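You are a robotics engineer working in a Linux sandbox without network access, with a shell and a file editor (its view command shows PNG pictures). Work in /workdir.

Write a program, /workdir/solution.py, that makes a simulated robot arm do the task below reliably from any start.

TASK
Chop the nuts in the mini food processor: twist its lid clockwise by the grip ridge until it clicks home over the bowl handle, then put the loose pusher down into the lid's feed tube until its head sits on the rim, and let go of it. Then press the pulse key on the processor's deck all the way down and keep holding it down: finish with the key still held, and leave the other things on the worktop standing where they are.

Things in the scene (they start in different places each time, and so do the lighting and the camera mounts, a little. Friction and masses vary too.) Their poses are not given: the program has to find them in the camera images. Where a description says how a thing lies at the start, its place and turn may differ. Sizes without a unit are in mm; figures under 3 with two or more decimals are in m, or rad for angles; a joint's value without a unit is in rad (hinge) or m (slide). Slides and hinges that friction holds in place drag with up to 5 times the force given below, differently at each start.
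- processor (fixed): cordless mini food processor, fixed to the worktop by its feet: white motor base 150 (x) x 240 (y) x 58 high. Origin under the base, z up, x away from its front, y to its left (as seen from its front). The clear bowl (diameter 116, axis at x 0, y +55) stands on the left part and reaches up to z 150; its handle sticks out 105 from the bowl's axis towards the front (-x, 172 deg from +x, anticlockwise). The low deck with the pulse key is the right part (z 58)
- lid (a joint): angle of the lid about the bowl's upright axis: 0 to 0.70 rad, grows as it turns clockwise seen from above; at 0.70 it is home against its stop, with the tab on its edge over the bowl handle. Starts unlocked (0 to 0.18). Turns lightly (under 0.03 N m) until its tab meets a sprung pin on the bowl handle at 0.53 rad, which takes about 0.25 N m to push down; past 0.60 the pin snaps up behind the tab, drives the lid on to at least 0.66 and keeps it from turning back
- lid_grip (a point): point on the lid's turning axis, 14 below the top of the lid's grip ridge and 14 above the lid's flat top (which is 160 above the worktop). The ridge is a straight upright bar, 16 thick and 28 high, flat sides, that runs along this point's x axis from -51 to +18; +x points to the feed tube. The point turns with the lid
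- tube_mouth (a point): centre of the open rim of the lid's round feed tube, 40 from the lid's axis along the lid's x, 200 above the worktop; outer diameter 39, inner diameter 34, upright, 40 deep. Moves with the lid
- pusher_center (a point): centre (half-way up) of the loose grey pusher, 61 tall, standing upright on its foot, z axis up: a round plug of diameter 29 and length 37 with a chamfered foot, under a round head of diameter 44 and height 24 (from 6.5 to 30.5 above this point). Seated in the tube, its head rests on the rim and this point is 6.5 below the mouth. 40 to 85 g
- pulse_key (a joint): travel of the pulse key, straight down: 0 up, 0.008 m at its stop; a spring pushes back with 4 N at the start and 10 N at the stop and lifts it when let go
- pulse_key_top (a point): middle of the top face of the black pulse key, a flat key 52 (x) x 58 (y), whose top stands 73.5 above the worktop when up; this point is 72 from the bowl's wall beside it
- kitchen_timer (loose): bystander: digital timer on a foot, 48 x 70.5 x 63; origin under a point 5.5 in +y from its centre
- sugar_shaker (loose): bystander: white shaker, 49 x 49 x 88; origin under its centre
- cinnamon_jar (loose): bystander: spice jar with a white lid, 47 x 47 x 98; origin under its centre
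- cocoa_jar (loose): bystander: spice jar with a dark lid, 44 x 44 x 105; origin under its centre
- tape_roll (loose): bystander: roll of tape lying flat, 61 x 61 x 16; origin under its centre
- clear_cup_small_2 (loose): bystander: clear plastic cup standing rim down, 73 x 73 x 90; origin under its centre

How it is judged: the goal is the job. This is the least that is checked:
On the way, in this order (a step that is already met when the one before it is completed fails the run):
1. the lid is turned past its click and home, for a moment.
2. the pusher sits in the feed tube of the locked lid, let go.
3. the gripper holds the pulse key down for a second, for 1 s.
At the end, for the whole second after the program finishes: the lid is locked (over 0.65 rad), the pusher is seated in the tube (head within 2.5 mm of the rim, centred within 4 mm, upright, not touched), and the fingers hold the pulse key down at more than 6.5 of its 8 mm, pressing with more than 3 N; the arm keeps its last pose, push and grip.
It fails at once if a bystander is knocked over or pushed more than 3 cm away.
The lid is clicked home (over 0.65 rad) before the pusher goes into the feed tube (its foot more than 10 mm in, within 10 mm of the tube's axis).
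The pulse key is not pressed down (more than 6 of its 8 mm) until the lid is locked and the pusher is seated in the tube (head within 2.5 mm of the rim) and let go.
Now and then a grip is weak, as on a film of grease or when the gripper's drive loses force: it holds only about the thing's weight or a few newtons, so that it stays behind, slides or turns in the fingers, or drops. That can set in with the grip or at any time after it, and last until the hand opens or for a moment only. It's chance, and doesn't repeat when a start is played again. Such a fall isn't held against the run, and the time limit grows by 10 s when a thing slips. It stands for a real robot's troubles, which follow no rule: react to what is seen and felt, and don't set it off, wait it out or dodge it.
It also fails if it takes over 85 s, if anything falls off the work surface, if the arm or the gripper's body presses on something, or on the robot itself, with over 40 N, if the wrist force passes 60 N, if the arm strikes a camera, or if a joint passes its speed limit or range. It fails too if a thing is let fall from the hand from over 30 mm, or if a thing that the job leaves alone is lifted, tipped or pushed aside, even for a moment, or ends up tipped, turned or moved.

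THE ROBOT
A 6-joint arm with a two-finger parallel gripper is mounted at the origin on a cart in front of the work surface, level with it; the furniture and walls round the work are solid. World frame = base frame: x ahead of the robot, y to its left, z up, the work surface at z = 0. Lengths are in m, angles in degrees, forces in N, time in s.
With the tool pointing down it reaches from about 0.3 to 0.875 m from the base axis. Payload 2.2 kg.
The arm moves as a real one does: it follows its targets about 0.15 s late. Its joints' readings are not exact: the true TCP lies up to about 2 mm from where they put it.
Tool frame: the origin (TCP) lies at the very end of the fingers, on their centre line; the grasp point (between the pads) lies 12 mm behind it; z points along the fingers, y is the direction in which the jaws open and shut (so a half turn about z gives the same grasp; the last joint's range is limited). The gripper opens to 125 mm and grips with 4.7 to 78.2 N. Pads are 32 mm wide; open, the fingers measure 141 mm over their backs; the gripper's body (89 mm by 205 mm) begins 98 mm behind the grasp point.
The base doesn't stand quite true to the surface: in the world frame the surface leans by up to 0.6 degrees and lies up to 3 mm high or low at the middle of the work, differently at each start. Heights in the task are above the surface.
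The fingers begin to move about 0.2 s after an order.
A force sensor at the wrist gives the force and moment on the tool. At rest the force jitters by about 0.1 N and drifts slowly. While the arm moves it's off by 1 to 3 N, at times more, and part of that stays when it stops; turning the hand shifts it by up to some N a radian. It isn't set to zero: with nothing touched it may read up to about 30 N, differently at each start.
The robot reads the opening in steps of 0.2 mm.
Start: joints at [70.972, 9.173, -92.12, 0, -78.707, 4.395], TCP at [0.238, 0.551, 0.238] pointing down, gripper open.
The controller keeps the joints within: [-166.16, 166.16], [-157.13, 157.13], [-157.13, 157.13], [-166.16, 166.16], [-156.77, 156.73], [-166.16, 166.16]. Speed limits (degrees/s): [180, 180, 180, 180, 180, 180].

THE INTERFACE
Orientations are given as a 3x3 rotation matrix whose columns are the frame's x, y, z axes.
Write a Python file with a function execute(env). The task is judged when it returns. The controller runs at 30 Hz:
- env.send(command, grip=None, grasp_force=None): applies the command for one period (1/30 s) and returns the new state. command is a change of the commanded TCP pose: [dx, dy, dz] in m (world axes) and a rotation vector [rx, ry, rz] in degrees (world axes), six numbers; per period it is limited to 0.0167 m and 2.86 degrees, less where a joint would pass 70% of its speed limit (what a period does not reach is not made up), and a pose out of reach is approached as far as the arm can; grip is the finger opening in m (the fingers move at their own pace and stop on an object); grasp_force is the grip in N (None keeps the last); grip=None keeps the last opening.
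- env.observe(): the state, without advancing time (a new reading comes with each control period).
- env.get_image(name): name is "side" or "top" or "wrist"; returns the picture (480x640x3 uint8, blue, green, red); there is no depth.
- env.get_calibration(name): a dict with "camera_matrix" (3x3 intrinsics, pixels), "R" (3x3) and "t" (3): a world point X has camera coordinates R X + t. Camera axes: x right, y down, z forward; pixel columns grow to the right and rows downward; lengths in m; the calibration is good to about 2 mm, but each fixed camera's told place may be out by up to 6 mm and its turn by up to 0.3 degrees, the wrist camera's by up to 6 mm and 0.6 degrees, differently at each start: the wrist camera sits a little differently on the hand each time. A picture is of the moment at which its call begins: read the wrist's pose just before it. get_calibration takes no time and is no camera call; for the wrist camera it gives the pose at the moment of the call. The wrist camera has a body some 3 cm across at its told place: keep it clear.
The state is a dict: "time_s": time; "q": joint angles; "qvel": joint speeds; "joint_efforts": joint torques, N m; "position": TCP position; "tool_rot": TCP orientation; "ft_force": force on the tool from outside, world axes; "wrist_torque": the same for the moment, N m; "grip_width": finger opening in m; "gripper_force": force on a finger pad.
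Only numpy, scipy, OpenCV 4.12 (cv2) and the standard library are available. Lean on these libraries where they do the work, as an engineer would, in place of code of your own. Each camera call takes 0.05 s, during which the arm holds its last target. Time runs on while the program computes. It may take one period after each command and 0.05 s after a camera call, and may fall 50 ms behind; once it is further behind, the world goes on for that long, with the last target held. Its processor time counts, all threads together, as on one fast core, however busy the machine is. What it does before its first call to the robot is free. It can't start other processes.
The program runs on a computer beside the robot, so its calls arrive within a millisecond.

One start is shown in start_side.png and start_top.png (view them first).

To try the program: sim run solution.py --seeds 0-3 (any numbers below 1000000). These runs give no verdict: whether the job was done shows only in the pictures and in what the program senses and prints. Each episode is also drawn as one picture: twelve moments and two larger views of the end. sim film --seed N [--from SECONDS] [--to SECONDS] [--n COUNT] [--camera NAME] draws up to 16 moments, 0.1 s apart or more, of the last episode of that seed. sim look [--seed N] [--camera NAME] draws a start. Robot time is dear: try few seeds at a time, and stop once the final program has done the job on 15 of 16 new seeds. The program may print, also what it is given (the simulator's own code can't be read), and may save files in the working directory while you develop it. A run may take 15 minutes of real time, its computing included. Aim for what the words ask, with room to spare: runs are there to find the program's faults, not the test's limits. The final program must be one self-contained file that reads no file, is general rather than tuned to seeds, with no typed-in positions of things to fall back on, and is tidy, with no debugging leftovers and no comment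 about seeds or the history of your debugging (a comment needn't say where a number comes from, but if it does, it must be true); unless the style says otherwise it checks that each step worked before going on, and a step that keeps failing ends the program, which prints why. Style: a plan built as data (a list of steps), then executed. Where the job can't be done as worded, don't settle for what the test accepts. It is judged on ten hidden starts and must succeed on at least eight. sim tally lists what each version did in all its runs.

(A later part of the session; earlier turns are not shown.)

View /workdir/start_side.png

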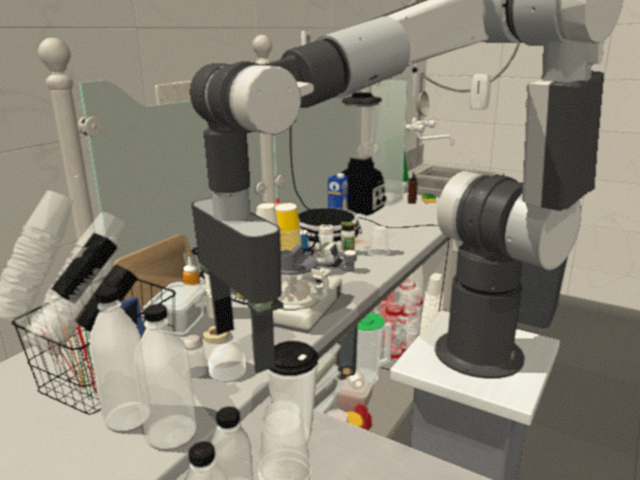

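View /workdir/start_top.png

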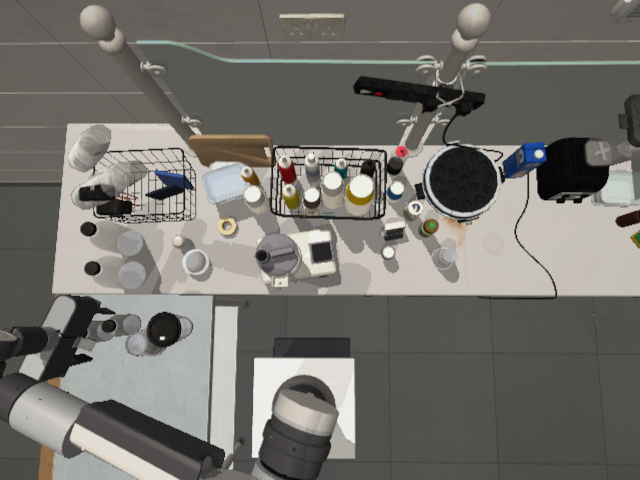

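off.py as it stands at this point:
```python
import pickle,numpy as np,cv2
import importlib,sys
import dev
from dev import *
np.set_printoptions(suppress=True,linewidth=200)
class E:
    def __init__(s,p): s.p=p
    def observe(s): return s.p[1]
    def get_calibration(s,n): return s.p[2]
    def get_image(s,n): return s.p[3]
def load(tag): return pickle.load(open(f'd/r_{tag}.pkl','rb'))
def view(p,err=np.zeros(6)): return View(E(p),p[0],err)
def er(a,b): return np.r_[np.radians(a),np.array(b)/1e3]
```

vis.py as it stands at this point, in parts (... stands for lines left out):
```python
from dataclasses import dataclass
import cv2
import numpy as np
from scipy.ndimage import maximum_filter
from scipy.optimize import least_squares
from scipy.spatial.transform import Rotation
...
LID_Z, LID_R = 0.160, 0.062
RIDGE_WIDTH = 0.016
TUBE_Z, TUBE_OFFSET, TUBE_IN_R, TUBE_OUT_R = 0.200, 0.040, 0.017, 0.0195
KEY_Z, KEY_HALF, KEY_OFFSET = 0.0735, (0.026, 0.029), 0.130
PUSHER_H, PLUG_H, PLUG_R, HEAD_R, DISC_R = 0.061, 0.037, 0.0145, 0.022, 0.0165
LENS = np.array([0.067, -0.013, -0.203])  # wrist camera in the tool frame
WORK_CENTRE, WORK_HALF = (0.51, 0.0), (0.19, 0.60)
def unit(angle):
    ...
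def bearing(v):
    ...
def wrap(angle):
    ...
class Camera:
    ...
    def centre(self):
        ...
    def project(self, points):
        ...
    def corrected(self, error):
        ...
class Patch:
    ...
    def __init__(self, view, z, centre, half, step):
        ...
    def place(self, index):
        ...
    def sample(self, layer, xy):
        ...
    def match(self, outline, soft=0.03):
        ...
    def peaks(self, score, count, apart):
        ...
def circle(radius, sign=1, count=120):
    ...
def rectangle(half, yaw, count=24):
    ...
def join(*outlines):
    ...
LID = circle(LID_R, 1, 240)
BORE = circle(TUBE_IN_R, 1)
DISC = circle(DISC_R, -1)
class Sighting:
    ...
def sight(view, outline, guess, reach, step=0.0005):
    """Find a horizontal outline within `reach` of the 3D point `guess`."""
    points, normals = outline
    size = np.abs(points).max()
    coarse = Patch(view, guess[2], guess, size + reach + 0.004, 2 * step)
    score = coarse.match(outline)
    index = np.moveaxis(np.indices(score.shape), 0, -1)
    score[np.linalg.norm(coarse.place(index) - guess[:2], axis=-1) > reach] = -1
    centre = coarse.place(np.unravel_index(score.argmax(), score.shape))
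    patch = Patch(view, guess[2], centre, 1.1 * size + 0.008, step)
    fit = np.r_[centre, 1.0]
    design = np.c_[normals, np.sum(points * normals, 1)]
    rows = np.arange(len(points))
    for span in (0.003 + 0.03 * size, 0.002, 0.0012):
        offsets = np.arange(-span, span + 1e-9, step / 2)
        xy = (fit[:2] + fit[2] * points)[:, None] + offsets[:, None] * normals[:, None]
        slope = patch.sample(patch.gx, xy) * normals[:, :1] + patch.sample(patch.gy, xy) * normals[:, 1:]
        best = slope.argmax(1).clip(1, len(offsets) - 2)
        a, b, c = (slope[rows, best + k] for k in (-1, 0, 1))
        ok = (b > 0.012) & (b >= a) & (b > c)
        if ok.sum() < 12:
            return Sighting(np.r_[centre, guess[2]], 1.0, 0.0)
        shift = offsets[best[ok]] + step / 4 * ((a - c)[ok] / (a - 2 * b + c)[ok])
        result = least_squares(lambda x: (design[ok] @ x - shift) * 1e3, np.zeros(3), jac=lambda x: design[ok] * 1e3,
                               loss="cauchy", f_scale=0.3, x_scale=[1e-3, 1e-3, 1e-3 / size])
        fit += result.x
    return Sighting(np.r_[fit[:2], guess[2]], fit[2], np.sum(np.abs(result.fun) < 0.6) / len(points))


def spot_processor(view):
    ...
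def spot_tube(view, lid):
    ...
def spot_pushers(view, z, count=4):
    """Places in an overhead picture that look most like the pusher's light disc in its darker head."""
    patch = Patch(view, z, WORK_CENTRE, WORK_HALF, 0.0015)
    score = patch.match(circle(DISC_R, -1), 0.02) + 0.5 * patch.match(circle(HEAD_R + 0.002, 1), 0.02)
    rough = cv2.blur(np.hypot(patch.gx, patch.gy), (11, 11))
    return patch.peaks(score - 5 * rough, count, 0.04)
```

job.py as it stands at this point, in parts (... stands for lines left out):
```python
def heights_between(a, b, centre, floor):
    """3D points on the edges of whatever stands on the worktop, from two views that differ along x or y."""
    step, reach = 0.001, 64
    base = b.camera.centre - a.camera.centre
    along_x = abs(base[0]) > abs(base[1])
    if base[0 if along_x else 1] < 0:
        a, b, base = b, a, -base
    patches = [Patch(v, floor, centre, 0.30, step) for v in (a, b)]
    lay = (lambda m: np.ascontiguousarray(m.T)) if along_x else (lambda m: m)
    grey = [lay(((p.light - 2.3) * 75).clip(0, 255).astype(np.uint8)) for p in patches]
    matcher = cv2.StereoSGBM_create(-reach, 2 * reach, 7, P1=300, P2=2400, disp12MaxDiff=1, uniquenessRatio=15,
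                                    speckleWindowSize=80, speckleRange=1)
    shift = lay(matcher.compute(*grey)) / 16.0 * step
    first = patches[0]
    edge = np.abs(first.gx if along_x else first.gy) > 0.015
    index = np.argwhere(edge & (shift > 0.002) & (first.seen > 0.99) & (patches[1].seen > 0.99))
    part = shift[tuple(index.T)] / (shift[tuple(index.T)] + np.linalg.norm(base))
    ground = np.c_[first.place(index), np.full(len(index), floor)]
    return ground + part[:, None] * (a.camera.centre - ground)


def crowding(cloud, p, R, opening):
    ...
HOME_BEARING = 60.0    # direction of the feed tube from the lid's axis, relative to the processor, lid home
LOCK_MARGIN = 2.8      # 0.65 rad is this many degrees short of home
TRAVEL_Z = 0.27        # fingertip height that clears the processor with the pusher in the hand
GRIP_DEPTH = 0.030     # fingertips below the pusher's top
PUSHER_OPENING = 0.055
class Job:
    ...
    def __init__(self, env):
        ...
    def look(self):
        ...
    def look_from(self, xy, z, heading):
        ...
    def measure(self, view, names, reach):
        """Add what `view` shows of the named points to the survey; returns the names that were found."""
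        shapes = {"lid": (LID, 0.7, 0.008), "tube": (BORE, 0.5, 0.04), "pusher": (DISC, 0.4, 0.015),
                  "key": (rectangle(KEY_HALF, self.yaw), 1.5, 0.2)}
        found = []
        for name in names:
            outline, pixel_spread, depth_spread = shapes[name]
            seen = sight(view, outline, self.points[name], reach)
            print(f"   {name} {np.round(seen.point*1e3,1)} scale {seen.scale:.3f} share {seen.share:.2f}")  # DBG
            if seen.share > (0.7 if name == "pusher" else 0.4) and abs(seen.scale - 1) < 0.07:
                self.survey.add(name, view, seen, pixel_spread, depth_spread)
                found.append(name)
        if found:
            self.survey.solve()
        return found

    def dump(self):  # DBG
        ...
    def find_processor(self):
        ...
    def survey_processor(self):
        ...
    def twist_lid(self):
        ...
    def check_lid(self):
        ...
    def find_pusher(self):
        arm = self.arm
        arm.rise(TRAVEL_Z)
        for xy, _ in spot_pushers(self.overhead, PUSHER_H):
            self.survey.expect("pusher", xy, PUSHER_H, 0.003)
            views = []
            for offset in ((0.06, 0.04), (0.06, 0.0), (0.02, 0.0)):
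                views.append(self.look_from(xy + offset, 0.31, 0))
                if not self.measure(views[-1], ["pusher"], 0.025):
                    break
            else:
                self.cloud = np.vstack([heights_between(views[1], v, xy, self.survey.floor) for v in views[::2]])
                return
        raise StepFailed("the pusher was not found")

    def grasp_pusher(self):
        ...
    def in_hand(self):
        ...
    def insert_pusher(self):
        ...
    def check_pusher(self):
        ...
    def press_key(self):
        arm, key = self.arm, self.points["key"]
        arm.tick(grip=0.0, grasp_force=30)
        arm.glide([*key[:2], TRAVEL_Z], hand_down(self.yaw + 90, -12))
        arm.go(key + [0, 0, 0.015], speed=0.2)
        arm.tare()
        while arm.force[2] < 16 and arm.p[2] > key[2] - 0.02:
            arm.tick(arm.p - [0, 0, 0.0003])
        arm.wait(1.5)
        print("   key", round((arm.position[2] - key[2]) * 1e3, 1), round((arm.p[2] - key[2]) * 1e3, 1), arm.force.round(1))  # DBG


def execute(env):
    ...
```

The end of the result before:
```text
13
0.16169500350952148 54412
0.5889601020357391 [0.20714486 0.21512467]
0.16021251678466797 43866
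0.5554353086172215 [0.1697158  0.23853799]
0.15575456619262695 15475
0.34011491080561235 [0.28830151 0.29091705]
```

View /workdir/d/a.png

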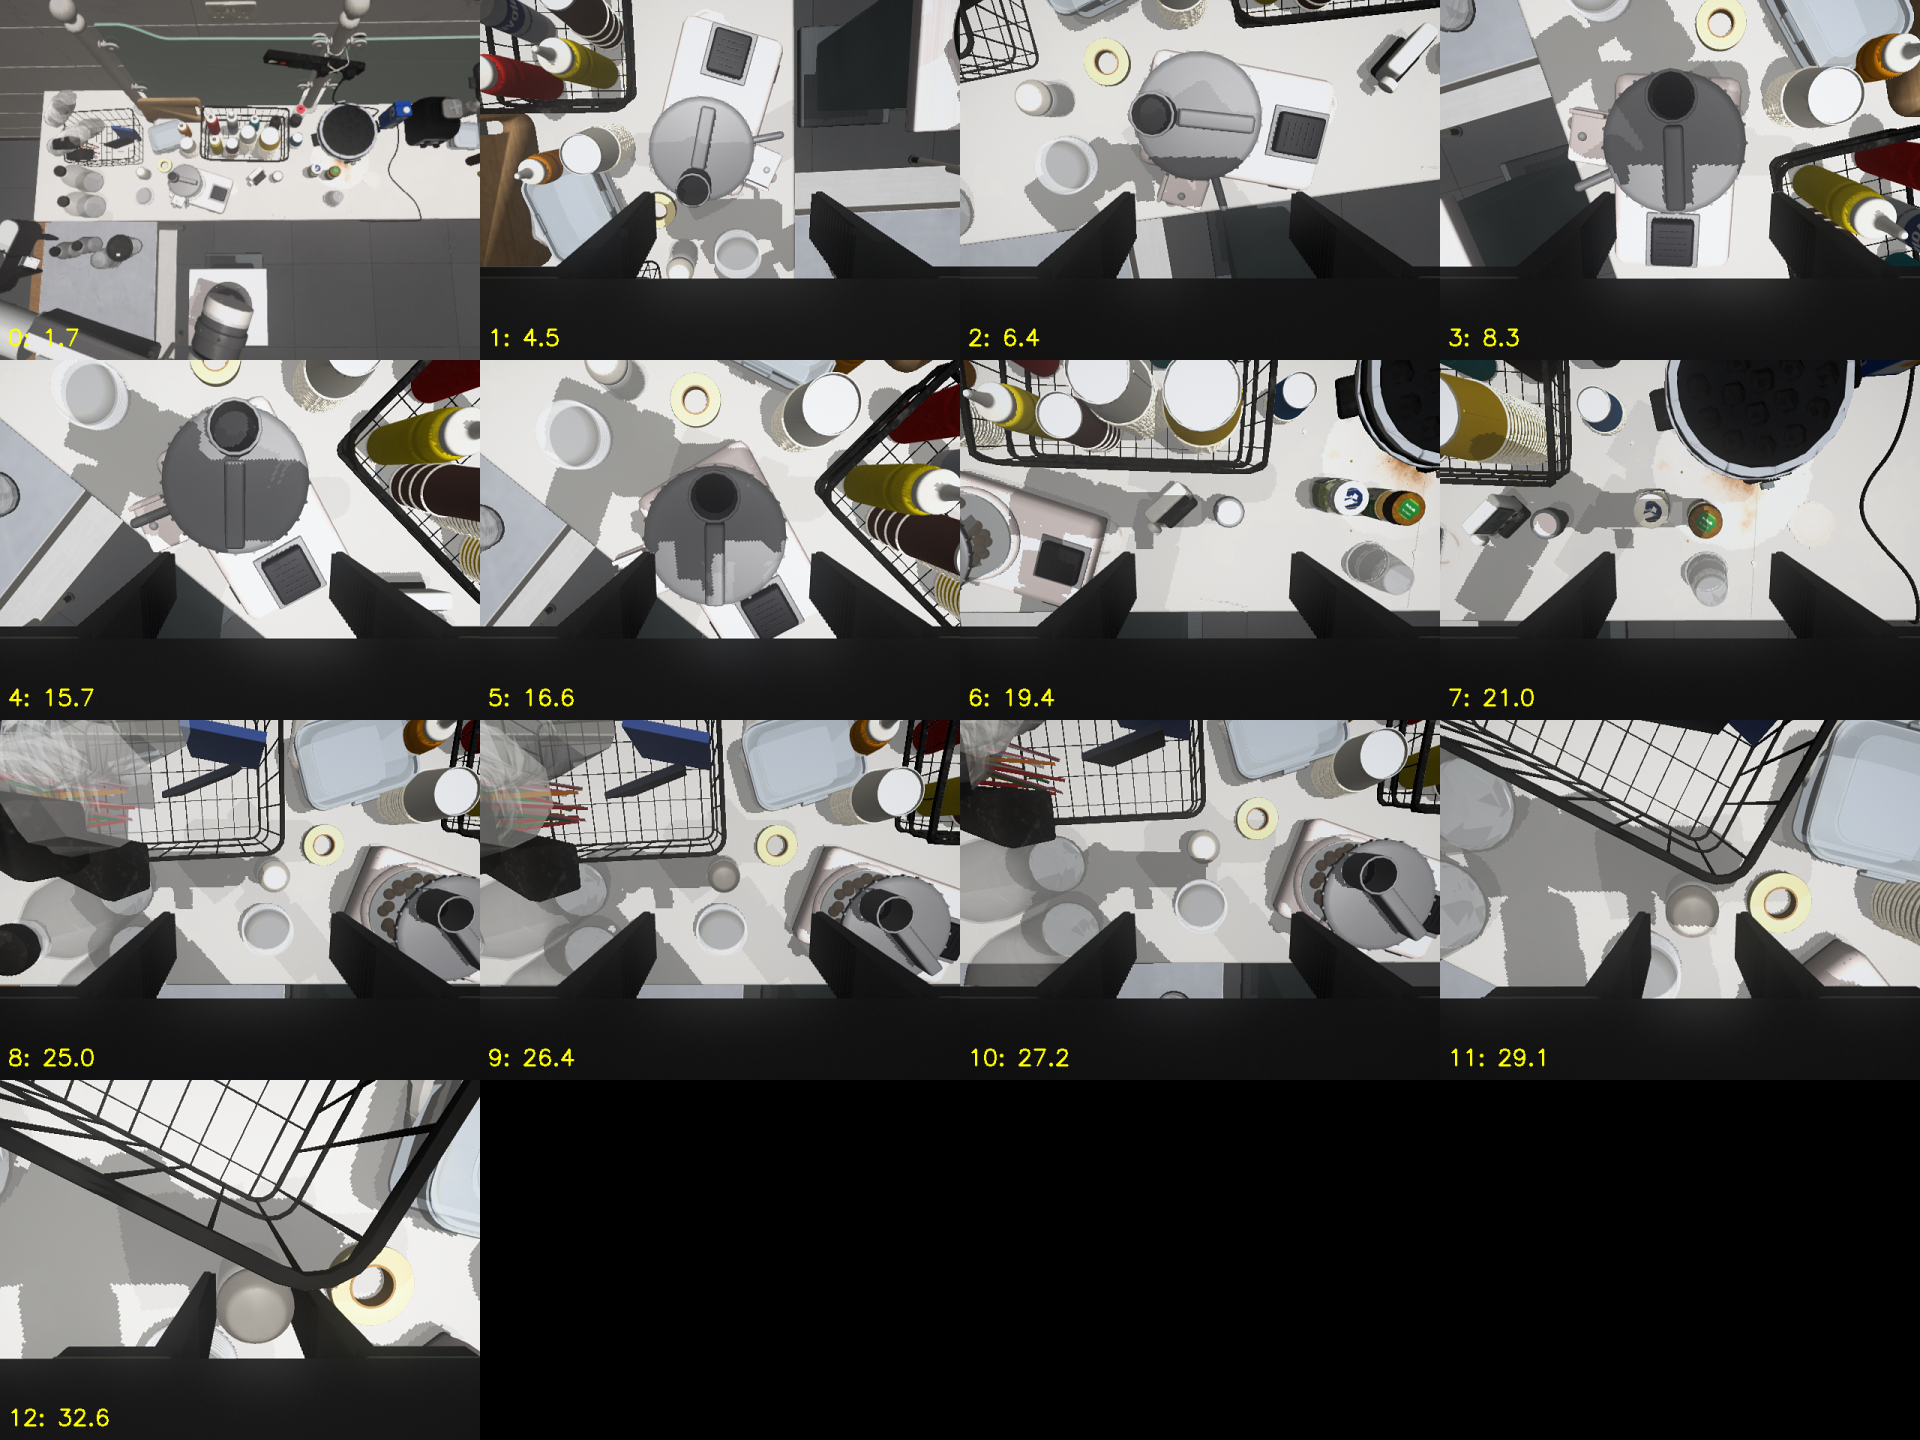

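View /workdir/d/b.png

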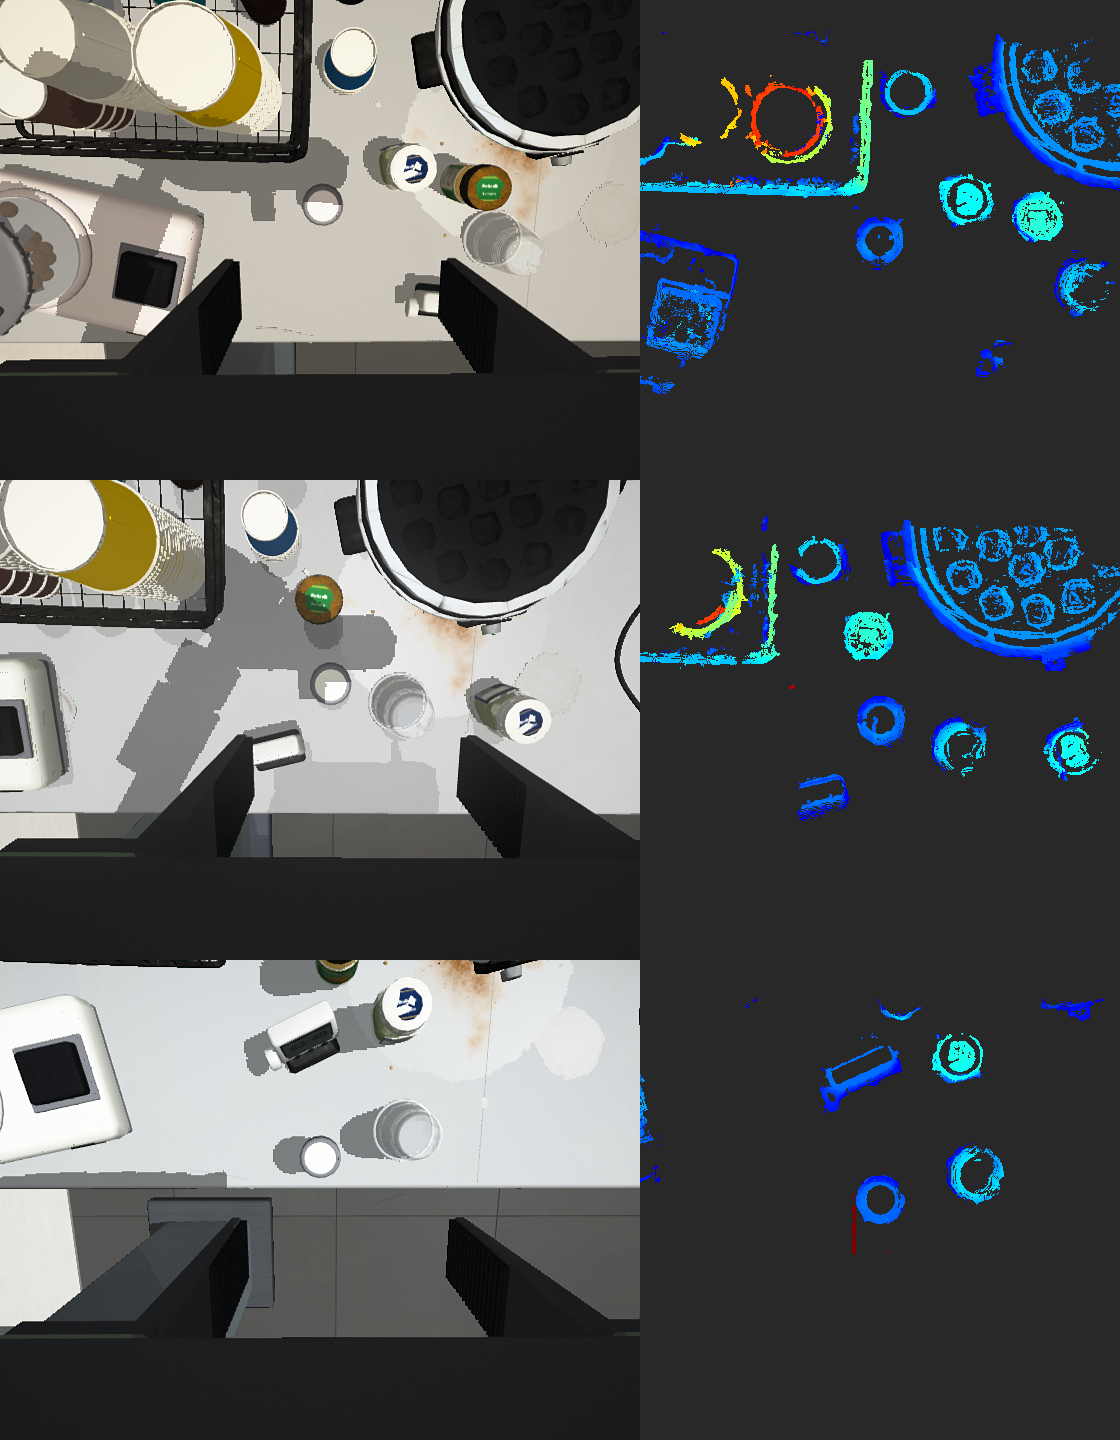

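```bash
cd /workdir; python3 - <<'E'
from off import *
out=[]
def prof(tag,i,e,xy,z=.0615):
    log,pics=load(tag);v=view(pics[i],e)
    p=Patch(v,z,np.array(xy),.035,.0002)
    o=np.exp(p.light)-10;out.append(o[::-1,::-1].clip(0,255).astype(np.uint8))
    r=np.arange(10,26,1.)*1e-3
    print(tag,i,np.exp([np.median(p.sample(p.light,xy+circle(k)[0])) for k in r]).round()-10)
    s=sight(v,DISC,np.r_[xy,z],.02);print(s)
e=er([-.36,-.32,.1],[-5.2,-.1,-1])
prof('11332',6,e,np.array([.5272,-.2097]));prof('11332',7,e,np.array([.5272,-.2097]));prof('11332',8,e,np.array([.542,.3472]));prof('11332',10,e,np.array([.5449,.3499]))
prof('86559',6,er([.25,-.31,0],[-.2,3,3.9]),np.array([.394,-.3315]))
cv2.imwrite('d/b.png',np.hstack(out))
log,pics=load('18744')
for c,k,s in log[-100:-30:2]: print(round(s['time_s'],2),(s['position']*1e3).round(1),s['ft_force'].round(1),round(s['grip_width']*1e3,1),round(s['gripper_force'],1))
E
```

View /workdir/d/b.png

View /workdir/pics/film_16_13.png

```text
11332 6 [235. 235. 235. 235. 236. 236. 225. 189. 181. 161. 123. 116. 176. 215. 215. 213.]
Sighting(point=array([ 0.52724762, -0.20964088,  0.0615    ]), scale=np.float64(1.1788419538387385), share=np.float64(0.675))
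11332 7 [180. 180. 180. 180. 180. 181. 176. 139.  94.  92. 104. 108. 129. 135. 135. 135.]
Sighting(point=array([ 0.52689553, -0.21074511,  0.0615    ]), scale=np.float64(0.9973170267611722), share=np.float64(1.0))
11332 8 [234. 234. 234. 234. 234. 229. 212. 184. 169. 166. 167. 172. 172. 205. 207. 207.]
Sighting(point=array([0.54202564, 0.34721571, 0.0615    ]), scale=np.float64(1.0055272825177657), share=np.float64(0.9))
11332 10 [229. 229. 229. 229. 227. 217. 198. 171. 156. 152. 150. 148. 143. 126. 133. 168.]
Sighting(point=array([0.54469239, 0.34983037, 0.0615    ]), scale=np.float64(1.0006193691389869), share=np.float64(0.875))
86559 6 [251. 251. 251. 251. 251. 253. 239. 164. 141. 136. 123. 128. 146. 163. 191. 205.]
Sighting(point=array([ 0.39418006, -0.33154728,  0.0615    ]), scale=np.float64(1.0098324960208944), share=np.float64(0.9833333333333333))
39.33 [474.6   9.7  82.9] [-2.3 15.6  3.7] 0.4 0.0
39.4 [474.6   9.7  82.3] [-2.2 15.2  4. ] 0.4 0.0
39.47 [474.6   9.7  81.7] [-2.4 15.3  3.8] 0.4 0.0
39.53 [474.6   9.7  81.2] [-2.3 15.4  4. ] 0.4 0.0
39.6 [474.6   9.7  80.5] [-2.4 15.5  3.8] 0.4 0.0
39.67 [474.6   9.7  80. ] [-2.3 15.9  3.9] 0.4 0.0
39.73 [474.6   9.7  79.4] [-2.6 15.2  3.9] 0.4 0.0
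39.8 [474.6   9.7  78.8] [-2.3 15.5  4.1] 0.4 0.0
39.87 [474.6   9.7  78.1] [-2.7 15.5  3.9] 0.4 0.0
39.93 [474.6   9.7  77.5] [-2.1 15.4  3.8] 0.4 0.0
40.0 [474.6   9.6  76.9] [-2.6 15.4  4.1] 0.4 0.0
40.07 [474.6   9.7  76.4] [-2.6 15.5  5.9] 0.4 1.2
40.13 [474.7   9.7  76.2] [-4.4 15.6  8.2] 0.4 1.8
40.2 [474.7   9.7  75.5] [-4.3 16.1  8.3] 0.4 2.0
40.27 [474.7   9.7  75. ] [-4.3 15.5  8.9] 0.4 2.3
40.33 [474.6   9.7  74.3] [-4.3 16.   9.3] 0.4 2.5
40.4 [474.7   9.7  73.7] [-4.7 15.7  9.7] 0.4 2.8
40.47 [474.7   9.7  73.1] [-5.  15.5  9.9] 0.4 3.0
40.53 [474.7   9.7  72.5] [-5.4 15.8 10.4] 0.4 3.2
40.6 [474.6   9.7  72. ] [-5.5 15.8 10.9] 0.4 3.4
40.67 [474.7   9.7  71.4] [-5.5 16.  11.7] 0.4 3.6
40.73 [474.7   9.7  70.9] [-5.5 16.  11.7] 0.4 3.8
40.8 [474.7   9.7  70.3] [-6.  15.9 11.9] 0.4 4.0
40.87 [474.7   9.7  69.8] [-6.2 16.1 12.4] 0.4 4.2
40.93 [474.7   9.7  69.2] [-6.  16.2 13.1] 0.4 4.4
41.0 [474.7   9.7  68.7] [-6.3 16.2 13.3] 0.4 4.6
41.07 [474.7   9.7  68.2] [-7.8 16.4 18. ] 0.4 7.5
41.13 [474.7   9.7  68.1] [-10.   16.8  21.2] 0.4 8.5
41.2 [474.7   9.7  68.1] [-11.7  16.9  24.6] 0.4 10.1
41.27 [474.7   9.7  68.1] [-12.9  17.2  27.3] 0.4 11.5
41.33 [474.7   9.7  68. ] [-13.4  17.2  28.4] 0.4 12.1
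41.4 [474.7   9.7  68. ] [-13.5  17.3  28.4] 0.4 12.2
41.47 [474.8   9.7  68. ] [-13.4  17.3  28.5] 0.4 12.2
41.53 [474.8   9.7  68. ] [-13.4  17.2  28.4] 0.4 12.2
41.6 [474.7   9.7  68. ] [-13.5  17.3  28.7] 0.4 12.2
```

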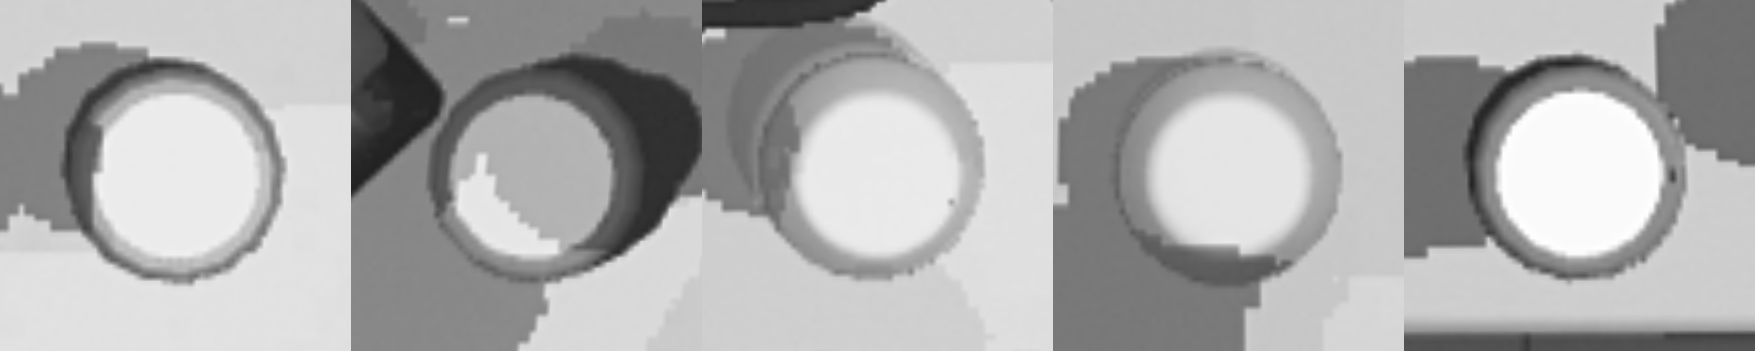

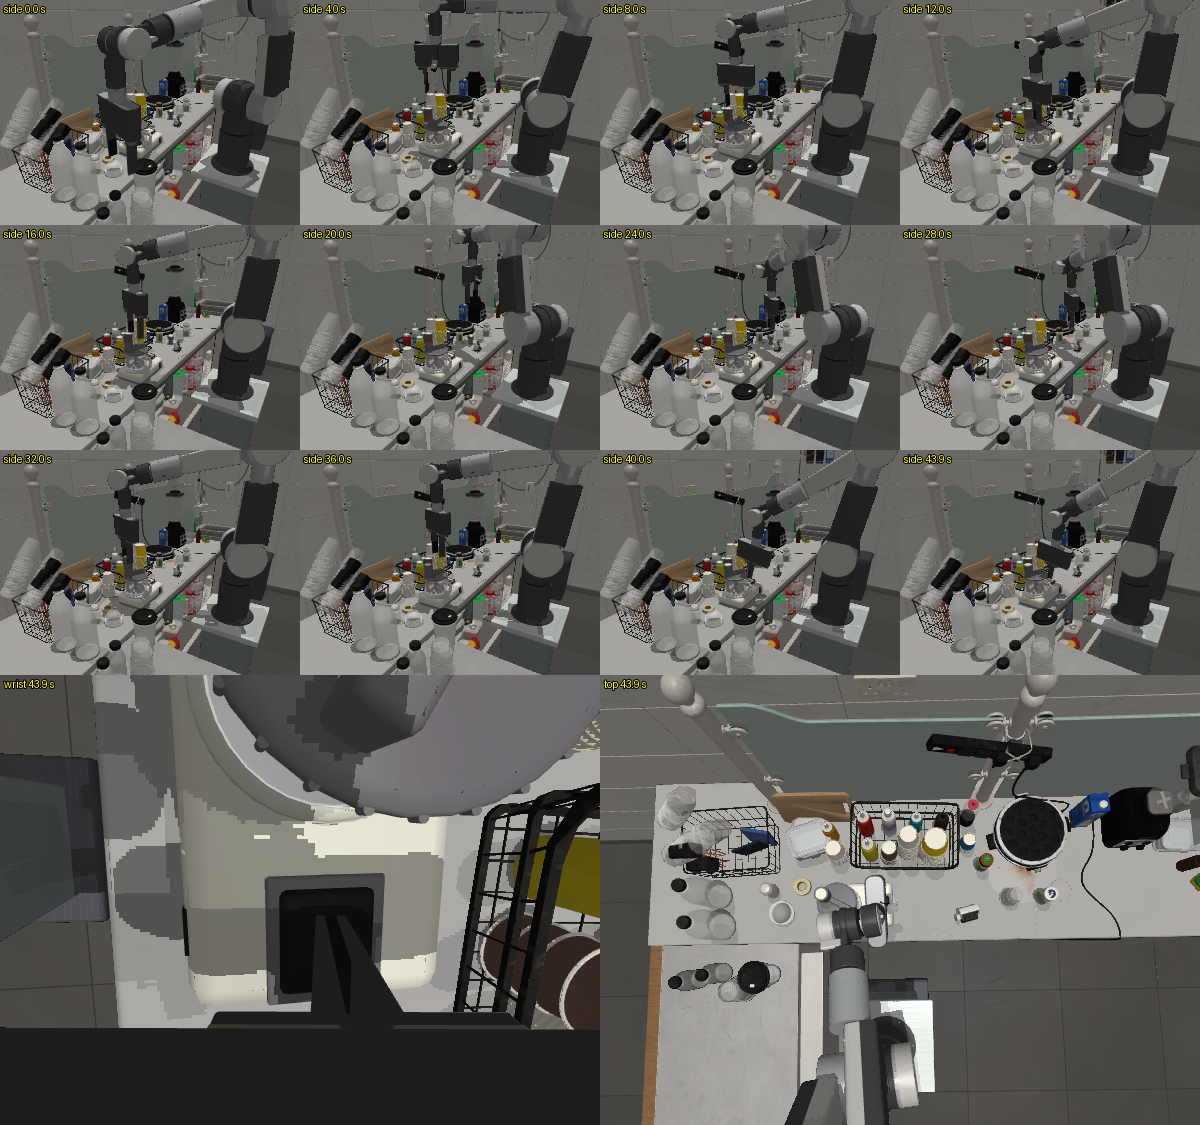

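```bash
cd /workdir; python3 - <<'E'
s=open('vis.py').read()
old=s[s.index("        best = slope.argmax(1)"):s.index("        if ok.sum() < 12")]
new='''        before, here, after = slope[:, :-2], slope[:, 1:-1], slope[:, 2:]
        edges = (here >= before) & (here > after) & (here > np.maximum(0.012, 0.25 * slope.max(1, keepdims=True)))
        best = (edges * np.arange(1, len(offsets) - 1)).max(1)  # the edge nearest to the light side
        a, b, c = (slope[rows, best + k] for k in (-1, 0, 1))
        ok = edges.any(1)
'''
s=s.replace(old,new)
s=s.replace('''    rough = cv2.blur(np.hypot(patch.gx, patch.gy), (11, 11))
''','''    rough = cv2.blur(np.hypot(patch.gx, patch.gy), (11, 11))
''')
open('vis.py','w').write(s)
s=open('job.py').read()
s=s.replace('''    return ground + part[:, None] * (a.camera.centre - ground)
''','''    return (ground + part[:, None] * (a.camera.centre - ground))[part < 0.5]
''')
old=s[s.index("            self.survey.expect(\"pusher\", xy, PUSHER_H, 0.003)"):s.index("        raise StepFailed(\"the pusher was not found\")")]
new='''            views = [self.look_from(xy + offset, 0.31, 0) for offset in ((0.06, 0.04), (0.06, 0.0), (0.02, 0.0))]
            self.cloud = np.vstack([heights_between(views[1], v, xy, self.survey.floor) for v in views[::2]])
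            seen = [sight(v, DISC, np.r_[xy, PUSHER_H + self.survey.floor], 0.025) for v in views]
            print("   cand", [(np.round(s.point * 1e3, 1).tolist(), round(s.scale, 3), round(s.share, 2)) for s in seen])  # DBG
            seen = [s.point for s in seen if s.share > 0.75 and abs(s.scale - 1) < 0.05]
            if len(seen) >= 2 and np.ptp(seen, axis=0).max() < 0.0013:
                self.survey.expect("pusher", seen[0], PUSHER_H, 0.003)
                for view in views:
                    self.measure(view, ["pusher"], 0.004)
                return
'''
s=s.replace(old,new)
s=s.replace("arm.force[2] < 16","arm.force[2] < 14")
s=s.replace('''            print(f"   {name} {np.round(seen.point*1e3,1)}''','''            if seen.share < .6 or abs(seen.scale-1) > .03: print(f"   {name} {np.round(seen.point*1e3,1)}''')
open('job.py','w').write(s)
E
cat vis.py base.py job.py rec.py > dev.py; python3 - <<'E'
from off import *
e=er([-.36,-.32,.1],[-5.2,-.1,-1])
log,pics=load('11332')
for i,xy in ((6,(.5272,-.2097)),(7,(.5272,-.2097)),(8,(.542,.347)),(9,(.542,.347)),(10,(.542,.347))): print(sight(view(pics[i],e),DISC,np.r_[xy,.0615],.025))
for tag,e,lid,tube,key,yaw in (('38902',er([-.08,-.2,.16],[-4.6,2.9,1.9]),[488.1,54.8,159.3],[494.3,94.4,199.3],[457.3,-69.2,72.7],-14),('11664',er([-.16,-.35,.11],[-3.6,2.2,1.4]),[452.7,203.2,159.9],[435.7,239.9,199.4],[492.3,81.4,72.8],18)):
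    log,pics=load(tag)
    for p in [p for p in pics if p[0]=='wrist' and 2<p[1]['time_s']<9]:
        v=view(p,e)
        for o,g in ((LID,lid),(BORE,tube),(rectangle(KEY_HALF,yaw),key)):
            s=sight(v,o,np.array(g)/1e3,.02);print((s.point*1e3-g).round(1),round(s.scale,3),round(s.share,2),end=' | ')
        print()
E
```

```text
Sighting(point=array([ 0.52702851, -0.20989443,  0.0615    ]), scale=np.float64(1.0005592434954869), share=np.float64(0.9666666666666667))
Sighting(point=array([ 0.52689583, -0.21074565,  0.0615    ]), scale=np.float64(0.9973131014134315), share=np.float64(1.0))
Sighting(point=array([0.54202154, 0.34721325, 0.0615    ]), scale=np.float64(1.005113025432477), share=np.float64(0.9083333333333333))
Sighting(point=array([0.54218697, 0.34980788, 0.0615    ]), scale=np.float64(0.9948083696246541), share=np.float64(0.8333333333333334))
Sighting(point=array([0.54470165, 0.34983494, 0.0615    ]), scale=np.float64(1.0006341938510164), share=np.float64(0.8833333333333333))
[ 0.1 -0.1  0. ] 1.003 0.8 | [0.3 1.6 0. ] 1.053 0.7 | [ 0.1 -0.7  0. ] 0.999 1.0 | 
[-0.2  0.1  0. ] 1.0 0.85 | [-0.1 -0.2  0. ] 0.991 0.96 | [-0.5 -0.8  0. ] 0.985 0.75 | 
[0.1 0.  0. ] 0.999 0.82 | [ 0.4 -0.6  0. ] 0.994 0.86 | [-0.3 -1.3  0. ] 0.99 0.75 | 
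[-0.2 -0.3  0. ] 1.006 0.82 | [0.  0.2 0. ] 0.993 1.0 | [-0.4 -1.   0. ] 1.012 0.85 | 
[-0.1 -0.2  0. ] 1.004 0.82 | [ 0.1 -0.4  0. ] 0.997 1.0 | [-0.3  0.5  0. ] 1.0 0.71 | 
[0.2 0.  0. ] 1.002 0.8 | [ 0.3 -0.6  0. ] 0.998 0.79 | [ 1.  -1.4  0. ] 0.997 0.75 |
```

```bash
cd /workdir; python3 - <<'E'
s=open('vis.py').read()
s=s.replace("best = (edges * np.arange(1, len(offsets) - 1)).max(1)  # the edge nearest to the light side","best = 1 + np.where(edges, np.abs(offsets[1:-1]), 1.0).argmin(1)")
open('vis.py','w').write(s)
E
cat vis.py base.py job.py rec.py > dev.py; cat > t2.py <<'E'
from off import *
import glob,sys
for f in sorted(glob.glob('d/r_*.pkl')):
    log,pics=load(f[4:9])
    top=[p for p in pics if p[0]=='top'][0];W=[p for p in pics if p[0]=='wrist' and 2<p[1]['time_s']][:3]
    sc,l,t,k=spot_processor(view(top));S=Survey();yaw=bearing(l-k)-90
    for n,p in (('lid',l),('tube',t),('key',k)): S.expect(n,p,p[2])
    txt=''
    for p in W:
        v=view(p,S.error)
        for n,o,a,b in (('lid',LID,.7,.008),('key',rectangle(KEY_HALF,yaw),1.5,.2),('tube',BORE,.5,.04)):
            s=sight(v,o,S.points[n],.022);S.add(n,v,s,a,b)
            if n!='key': txt+=f' {n} {s.scale:.3f} {s.share:.2f}'
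        S.solve()
    print(f[4:9],txt,np.abs(S.res).max().round(1),np.linalg.norm((S.points['tube']-S.points['lid'])[:2]).round(4))
E
python3 t2.py; python3 - <<'E'
from off import *
e=er([-.36,-.32,.1],[-5.2,-.1,-1])
log,pics=load('11332')
for d in np.random.randn(6,2)*.003: print(sight(view(pics[6],e),DISC,np.r_[d+(.5272,-.2097),.0615],.025))
E
```

```text
11332  lid 1.010 0.88 tube 1.003 1.00 lid 0.997 0.87 tube 0.994 1.00 lid 0.997 0.84 tube 0.994 1.00 1.3 0.0397
11664  lid 1.004 0.80 tube 0.991 1.00 lid 0.997 0.79 tube 0.990 1.00 lid 0.997 0.78 tube 0.987 0.79 1.0 0.04
18744  lid 1.009 0.80 tube 0.999 0.97 lid 1.002 0.85 tube 0.994 0.97 lid 0.998 0.80 tube 0.999 1.00 0.8 0.04
38902  lid 0.999 0.81 tube 0.985 1.00 lid 0.996 0.87 tube 0.988 0.97 lid 0.996 0.83 tube 0.991 0.86 1.2 0.0398
86559  lid 0.991 0.74 tube 0.968 1.00 lid 0.993 0.80 tube 0.981 0.99 lid 0.996 0.86 tube 0.988 1.00 1.1 0.0401
97292  lid 1.015 0.73 tube 1.005 0.98 lid 1.001 0.85 tube 0.996 0.99 lid 0.999 0.85 tube 0.995 1.00 1.1 0.0398
Sighting(point=array([ 0.52705532, -0.20987418,  0.0615    ]), scale=np.float64(1.0009293660034302), share=np.float64(0.95))
Sighting(point=array([ 0.52704562, -0.20987465,  0.0615    ]), scale=np.float64(1.0010902862274564), share=np.float64(0.95))
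Sighting(point=array([ 0.5270576, -0.209877 ,  0.0615   ]), scale=np.float64(1.001010732759916), share=np.float64(0.9583333333333334))
Sighting(point=array([ 0.52704717, -0.20988174,  0.0615    ]), scale=np.float64(1.0011067497675423), share=np.float64(0.9583333333333334))
Sighting(point=array([ 0.52706035, -0.20988049,  0.0615    ]), scale=np.float64(1.0004459903997251), share=np.float64(0.9583333333333334))
Sighting(point=array([ 0.52705961, -0.2098818 ,  0.0615    ]), scale=np.float64(1.0008262037051725), share=np.float64(0.9583333333333334))
```

```bash
cd /workdir; sim run dev.py --seeds 100-107 | grep -v -e '^    [a-z_]* [0-9.]*$' -e drawn | cut -c1-260
```

```text
seed 100: ran (43.74 s, 0.17 s of it while the program computed)
  peaks (forces smoothed over 0.04 s; joint_speed as a share of its limit): {'wrist_N': 25.93, 'joint_speed': 0.45}
  printed:
       err [-0.03 -0.04  0.13] [-0.8  3.7  1.2] floor -0.3 {'lid': [500.3, 180.3, 159.5], 'tube': [513.2, 218.3, 199.9], 'key': [459.1, 57.8, 73.2]} maxres 0.9 yaw -18.6 ridge 89.9 off 0.0401
       stop 58.3 59.9 [-1.26 -0.97  0.74] [ 2.  -4.7  0.6] 0.015957 [ 0.     -0.0003  0.0001] 45.02663254737854
       err [-0.02 -0.03  0.28] [-0.9  3.8  1.5] floor -0.4 {'lid': [500.4, 180.4, 159.3], 'tube': [530.3, 207.1, 199.5], 'key': [459.3, 57.7, 73.1], 'tube 3': [513.2, 218.4, 199.9]} maxres 1.1 yaw -18.5 ridge 60.2 off 0.04
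       cand [([532.1, -181.0, 60.6], np.float64(1.006), np.float64(1.0)), ([532.2, -180.8, 60.6], np.float64(1.006), np.float64(1.0)), ([532.2, -181.0, 60.6], np.float64(1.004), np.float64(1.0))]
       heading 30 {-120: 1422, -105: 1994, -90: 3122, -75: 2856, -60: 2167, -45: 1776, -30: 248, -15: 128, 0: 178, 15: 110, 30: 59, 45: 411, 60: 1416, 75: 1991, 90: 3122, 105: 2859, 120: 2173}
       grip 0.04334 [-0.1  0.1  0.7] 29.99979027108907
       held [  0.2   0.1 -30.2] 0.88 0.04334 30.0
       held [  0.2   0.2 -30. ] 0.88 0.04334 30.0
       held [  0.2   0.2 -30. ] 0.88 0.04334 30.0
       seat True 0.4 [-1.3  0.1  5.5]
       seated [0.4 0.9 0.6]
       key -6.0 -7.4 [-11.1   2.2  23.6]
seed 101: ran (44.03 s, 0.17 s of it while the program computed)
  peaks (forces smoothed over 0.04 s; joint_speed as a share of its limit): {'wrist_N': 26.23, 'joint_speed': 0.47}
  printed:
       err [-0.11  0.02  0.01] [-0.5  2.8  1.8] floor -0.6 {'lid': [471.1, 103.4, 159.2], 'tube': [476.2, 143.2, 199.5], 'key': [450.1, -24.2, 72.9]} maxres 0.7 yaw -9.3 ridge 92.0 off 0.0401
       stop 57.2 58.7 [ 0.2  -0.52  0.75] [ 1.8  0.5 -4.4] 0.015957 [-0.0003  0.     -0.0004] 45.02589762210846
       err [-0.13  0.05 -0.08] [-0.6  2.6  2.1] floor -0.8 {'lid': [471.1, 103.4, 158.9], 'tube': [496.0, 134.3, 199.2], 'key': [449.9, -24.4, 72.7], 'tube 3': [476.2, 143.2, 199.3]} maxres 0.8 yaw -9.4 ridge 60.7 off 0.0396
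       cand [([502.5, -348.2, 60.2], np.float64(1.015), np.float64(1.0)), ([502.4, -347.9, 60.2], np.float64(1.008), np.float64(1.0)), ([502.7, -347.8, 60.2], np.float64(1.016), np.float64(1.0))]
       heading -15 {-120: 23, -105: 15, -90: 12, -75: 10, -60: 9, -45: 6, -30: 3, -15: 1, 0: 5, 15: 11, 30: 7, 45: 13, 60: 17, 75: 12, 90: 12, 105: 13, 120: 15}
       grip 0.04334 [0.2 0.1 0.5] 29.99966733082161
       held [ -0.2   0.4 -29.9] 0.85 0.04334 30.0
       held [ -0.2   0.4 -29.9] 0.85 0.04334 30.0
       held [  0.    0.5 -30.4] 0.85 0.04334 30.0
       seat True 1.1 [-1.4  0.7  6.1]
       seated [0.1 1.  1.3]
       key -7.8 -9.2 [-10.6   2.6  24.5]
seed 102: ran (42.1 s, 0.17 s of it while the program computed)
  peaks (forces smoothed over 0.04 s; joint_speed as a share of its limit): {'wrist_N': 22.17, 'joint_speed': 0.51}
  printed:
       err [0.15 0.1  0.14] [-1.6 -2.1  3.8] floor -2.3 {'lid': [471.1, 46.1, 157.6], 'tube': [474.5, 85.9, 197.8], 'key': [453.3, -79.7, 71.1]} maxres 0.9 yaw -8.0 ridge 93.1 off 0.04
       stop 57.7 59.4 [-0.62 -1.21  0.91] [ 5.  -2.7 -3.9] 0.015957 [0.0004 0.     0.0001] 45.057719349861145
       err [0.14 0.13 0.08] [-1.7 -2.2  4.1] floor -2.4 {'lid': [471.2, 46.2, 157.3], 'tube': [495.6, 77.6, 197.6], 'key': [453.2, -79.8, 71.0], 'tube 3': [474.6, 86.0, 197.7]} maxres 1.0 yaw -8.1 ridge 60.3 off 0.0398
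       cand [([436.5, -228.8, 58.6], np.float64(1.011), np.float64(1.0)), ([436.4, -228.9, 58.6], np.float64(1.013), np.float64(1.0)), ([436.2, -228.9, 58.6], np.float64(1.015), np.float64(1.0))]
       heading 0 {-120: 12, -105: 12, -90: 9, -75: 8, -60: 7, -45: 4, -30: 3, -15: 1, 0: 0, 15: 1, 30: 3, 45: 5, 60: 6, 75: 9, 90: 9, 105: 11, 120: 13}
       grip 0.043143 [-0.1  0.3  0.3] 29.99955373350531
       held [ -0.2   0.3 -28.6] 0.89 0.043143 30.0
       held [ -0.2   0.3 -28.5] 0.89 0.043143 30.0
       held [ -0.2   0.3 -28.6] 0.88 0.043143 30.0
       seat True 0.8 [-1.9  0.5  6.4]
       seated [0.3 0.6 2.6]
       key -5.3 -6.2 [-8.7  3.5 20.6]
seed 103: ran (43.02 s, 0.18 s of it while the program computed)
  peaks (forces smoothed over 0.04 s; joint_speed as a share of its limit): {'wrist_N': 24.15, 'joint_speed': 0.57}
  printed:
       err [-0.17 -0.03  0.12] [2.3 2.1 3. ] floor -1.3 {'lid': [447.1, 72.9, 158.5], 'tube': [436.0, 111.5, 198.7], 'key': [479.6, -52.1, 72.2]} maxres 0.7 yaw 14.6 ridge 91.5 off 0.0401
       stop 57.7 59.3 [-0.11 -1.56  0.92] [ 4.4 -1.8 -4.9] 0.015957 [ 0.0001  0.     -0.    ] 45.078688859939575
       err [-0.17 -0.01  0.17] [2.1 2.  3.2] floor -1.4 {'lid': [447.2, 73.1, 158.3], 'tube': [457.5, 111.5, 198.5], 'key': [479.7, -52.1, 72.1], 'tube 3': [436.0, 111.5, 198.6]} maxres 1.0 yaw 14.6 ridge 60.4 off 0.0398
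       cand [([447.8, -368.8, 59.6], np.float64(1.005), np.float64(1.0)), ([447.8, -368.7, 59.6], np.float64(1.004), np.float64(1.0)), ([447.8, -368.7, 59.6], np.float64(0.999), np.float64(1.0))]
       heading -45 {-120: 34, -105: 28, -90: 22, -75: 22, -60: 22, -45: 21, -30: 21, -15: 25, 0: 27, 15: 26, 30: 26, 45: 27, 60: 28, 75: 25, 90: 22, 105: 25, 120: 28}
       grip 0.04334 [0.1 0.4 0.8] 29.998100797465668
       held [ -0.6   0.4 -29. ] 0.86 0.04334 30.0
       held [ -0.5   0.4 -29.1] 0.86 0.04334 30.0
       held [ -0.5   0.4 -29.1] 0.84 0.04334 30.0
       seat True 0.7 [-1.6  0.1  6. ]
       seated [0.1 1.1 1. ]
       key -7.1 -8.4 [-9.6  1.5 22.4]
seed 104: ran (43.23 s, 0.17 s of it while the program computed)
  peaks (forces smoothed over 0.04 s; joint_speed as a share of its limit): {'wrist_N': 26.75, 'joint_speed': 0.45}
  printed:
       tube [493.7 209.8 200. ] scale 1.058 share 0.66
       key [450.   44.2  74.3] scale 1.033 share 0.69
       err [0.04 0.08 0.08] [-2.2  3.6 -0.6] floor 0.7 {'lid': [485.2, 165.8, 160.1], 'tube': [491.4, 205.1, 201.5], 'key': [452.1, 42.1, 74.2]} maxres 1.7 yaw -15.0 ridge 96.1 off 0.0398
       stop 58.1 59.6 [ 0.11 -0.25  0.73] [ 2.3 -0.6 -4.9] 0.015957 [-0.      0.      0.0001] 45.044392347335815
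       err [0.03 0.1  0.12] [-2.4  3.5 -0.2] floor 0.5 {'lid': [485.3, 165.9, 159.8], 'tube': [513.4, 194.0, 200.4], 'key': [452.1, 41.9, 73.9], 'tube 3': [491.4, 205.2, 201.4]} maxres 2.0 yaw -15.0 ridge 59.9 off 0.0397
       cand [([379.0, -270.7, 61.5], np.float64(1.008), np.float64(0.99)), ([378.8, -270.8, 61.5], np.float64(1.005), np.float64(0.99)), ([378.7, -270.8, 61.5], np.float64(1.007), np.float64(1.0))]
       heading 30 {-120: 12, -105: 10, -90: 10, -75: 12, -60: 15, -45: 14, -30: 13, -15: 11, 0: 8, 15: 5, 30: 3, 45: 4, 60: 6, 75: 7, 90: 10, 105: 15, 120: 21}
       grip 0.04334 [0.3 0.  0.5] 29.997269343468815
       held [ -0.2   0.3 -29.3] 0.88 0.04334 30.0
       held [ -0.2   0.3 -29.3] 0.89 0.04334 30.0
       held [ -0.2   0.4 -29.2] 0.87 0.04334 30.0
       seat True 0.4 [-1.2 -0.2  6.2]
       seated [0.4 0.8 0.8]
       key -6.2 -7.7 [-11.6   2.2  25. ]
seed 105: ran (43.14 s, 0.17 s of it while the program computed)
  peaks (forces smoothed over 0.04 s; joint_speed as a share of its limit): {'wrist_N': 24.6, 'joint_speed': 0.47}
  printed:
       err [ 0.07 -0.06 -0.06] [ 4.1  0.1 -1.5] floor 0.9 {'lid': [496.8, 154.4, 160.8], 'tube': [495.5, 194.5, 200.9], 'key': [486.7, 26.2, 74.4]} maxres 1.0 yaw -4.5 ridge 96.4 off 0.0401
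       stop 57.6 59.2 [-0.23 -0.65  0.92] [ 4.5 -0.7 -4.6] 0.015957 [0.0003 0.     0.0001] 45.06052851676941
       err [ 0.04 -0.02 -0.2 ] [ 4.  -0.  -1.4] floor 0.8 {'lid': [496.9, 154.4, 160.7], 'tube': [519.6, 187.4, 200.8], 'key': [486.4, 26.1, 74.3], 'tube 3': [495.6, 194.5, 200.9]} maxres 1.0 yaw -4.7 ridge 60.0 off 0.04
       cand [([512.8, -177.8, 61.8], np.float64(1.004), np.float64(0.98)), ([512.6, -177.6, 61.8], np.float64(1.004), np.float64(1.0)), ([512.7, -177.5, 61.8], np.float64(1.005), np.float64(0.97))]
       heading 0 {-120: 869, -105: 1603, -90: 1740, -75: 1763, -60: 1310, -45: 434, -30: 8, -15: 3, 0: 0, 15: 1, 30: 4, 45: 43, 60: 863, 75: 1600, 90: 1740, 105: 1766, 120: 1316}
       grip 0.043143 [0.1 0.2 0.2] 29.99882935663998
       held [ -0.2   0.4 -30.2] 0.83 0.043143 30.0
       held [ -0.2   0.4 -30.2] 0.82 0.043143 30.0
       held [ -0.3   0.4 -30.1] 0.82 0.043143 30.0
       seat True 1.1 [-1.3  0.2  5.8]
       seated [0.3 1.  0.7]
       key -3.9 -5.3 [-10.5   1.6  22.4]
seed 106: ran (43.13 s, 0.17 s of it while the program computed)
  peaks (forces smoothed over 0.04 s; joint_speed as a share of its limit): {'wrist_N': 27.03, 'joint_speed': 0.45}
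  printed:
       err [ 0.15 -0.23  0.17] [ 0.   1.1 -0.9] floor 0.6 {'lid': [485.3, 86.2, 160.7], 'tube': [489.6, 125.8, 200.8], 'key': [449.9, -35.8, 74.0]} maxres 1.2 yaw -16.2 ridge 99.9 off 0.0398
       stop 57.7 59.3 [-0.18 -0.19  0.98] [ 1.6 -2.1 -5.6] 0.015957 [-0.0001  0.     -0.0001] 45.01879870891571
       err [ 0.15 -0.23  0.21] [-0.   1.1 -0.9] floor 0.7 {'lid': [485.3, 86.3, 160.5], 'tube': [513.7, 113.5, 200.8], 'key': [450.0, -35.8, 74.0], 'tube 3': [489.6, 125.8, 200.8]} maxres 1.2 yaw -16.1 ridge 59.9 off 0.0393
       cand [([386.4, -234.4, 61.7], np.float64(1.01), np.float64(1.0)), ([386.3, -234.4, 61.7], np.float64(1.011), np.float64(1.0)), ([386.0, -234.5, 61.7], np.float64(1.01), np.float64(1.0))]
       heading 60 {-120: 21, -105: 74, -90: 72, -75: 55, -60: 88, -45: 28, -30: 22, -15: 44, 0: 41, 15: 42, 30: 47, 45: 31, 60: 15, 75: 71, 90: 72, 105: 58, 120: 94}
       grip 0.04334 [-0.1  0.2  0.5] 29.998465493353024
       held [ -0.1   0.4 -27.7] 0.86 0.04334 30.0
       held [ -0.1   0.4 -27.7] 0.86 0.04334 30.0
       held [ -0.1   0.4 -27.5] 0.87 0.04334 30.0
       seat True 0.7 [-1.4 -0.2  6.7]
       seated [0.4 0.5 2.4]
       key -6.8 -8.4 [-10.9   3.9  24.5]
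seed 107: ran (43.08 s, 0.17 s of it while the program computed)
  peaks (forces smoothed over 0.04 s; joint_speed as a share of its limit): {'wrist_N': 22.44, 'joint_speed': 0.48}
  printed:
       key [460.6  86.7  72.5] scale 1.033 share 0.90
       err [ 0.32 -0.27 -0.03] [1.  0.8 2.3] floor -1.1 {'lid': [445.8, 213.2, 158.7], 'tube': [435.3, 251.9, 199.0], 'key': [460.8, 85.6, 72.3]} maxres 0.9 yaw 6.7 ridge 98.4 off 0.0401
       stop 58.0 59.6 [ 1.26 -0.54  0.73] [ 1.2  3.4 -4.2] 0.015957 [-0.      0.0001  0.0002] 45.05396604537964
       err [ 0.29 -0.24 -0.13] [0.9 0.6 2.6] floor -1.3 {'lid': [445.9, 213.3, 158.5], 'tube': [461.5, 250.1, 198.6], 'key': [460.6, 85.5, 72.1], 'tube 3': [435.4, 251.9, 198.9]} maxres 1.0 yaw 6.6 ridge 60.4 off 0.04
       cand [([425.2, -252.5, 59.7], np.float64(1.007), np.float64(1.0)), ([425.0, -252.3, 59.7], np.float64(1.008), np.float64(1.0)), ([425.1, -252.3, 59.7], np.float64(1.007), np.float64(1.0))]
       heading 0 {-120: 12, -105: 10, -90: 9, -75: 7, -60: 6, -45: 4, -30: 3, -15: 1, 0: 0, 15: 1, 30: 3, 45: 4, 60: 6, 75: 7, 90: 9, 105: 10, 120: 12}
       grip 0.04334 [-0.1 -0.1  0.5] 29.997577638387156
       held [  0.1   0.3 -30.3] 0.85 0.04334 30.0
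       held [  0.1   0.3 -30.4] 0.85 0.04334 30.0
       held [  0.    0.4 -30.2] 0.85 0.04334 30.0
       seat True 0.1 [-1.4 -0.3  6.1]
       seated [0.3 0.7 0.9]
       key -5.2 -6.2 [-9.7 -0.1 20.5]
8 run
```

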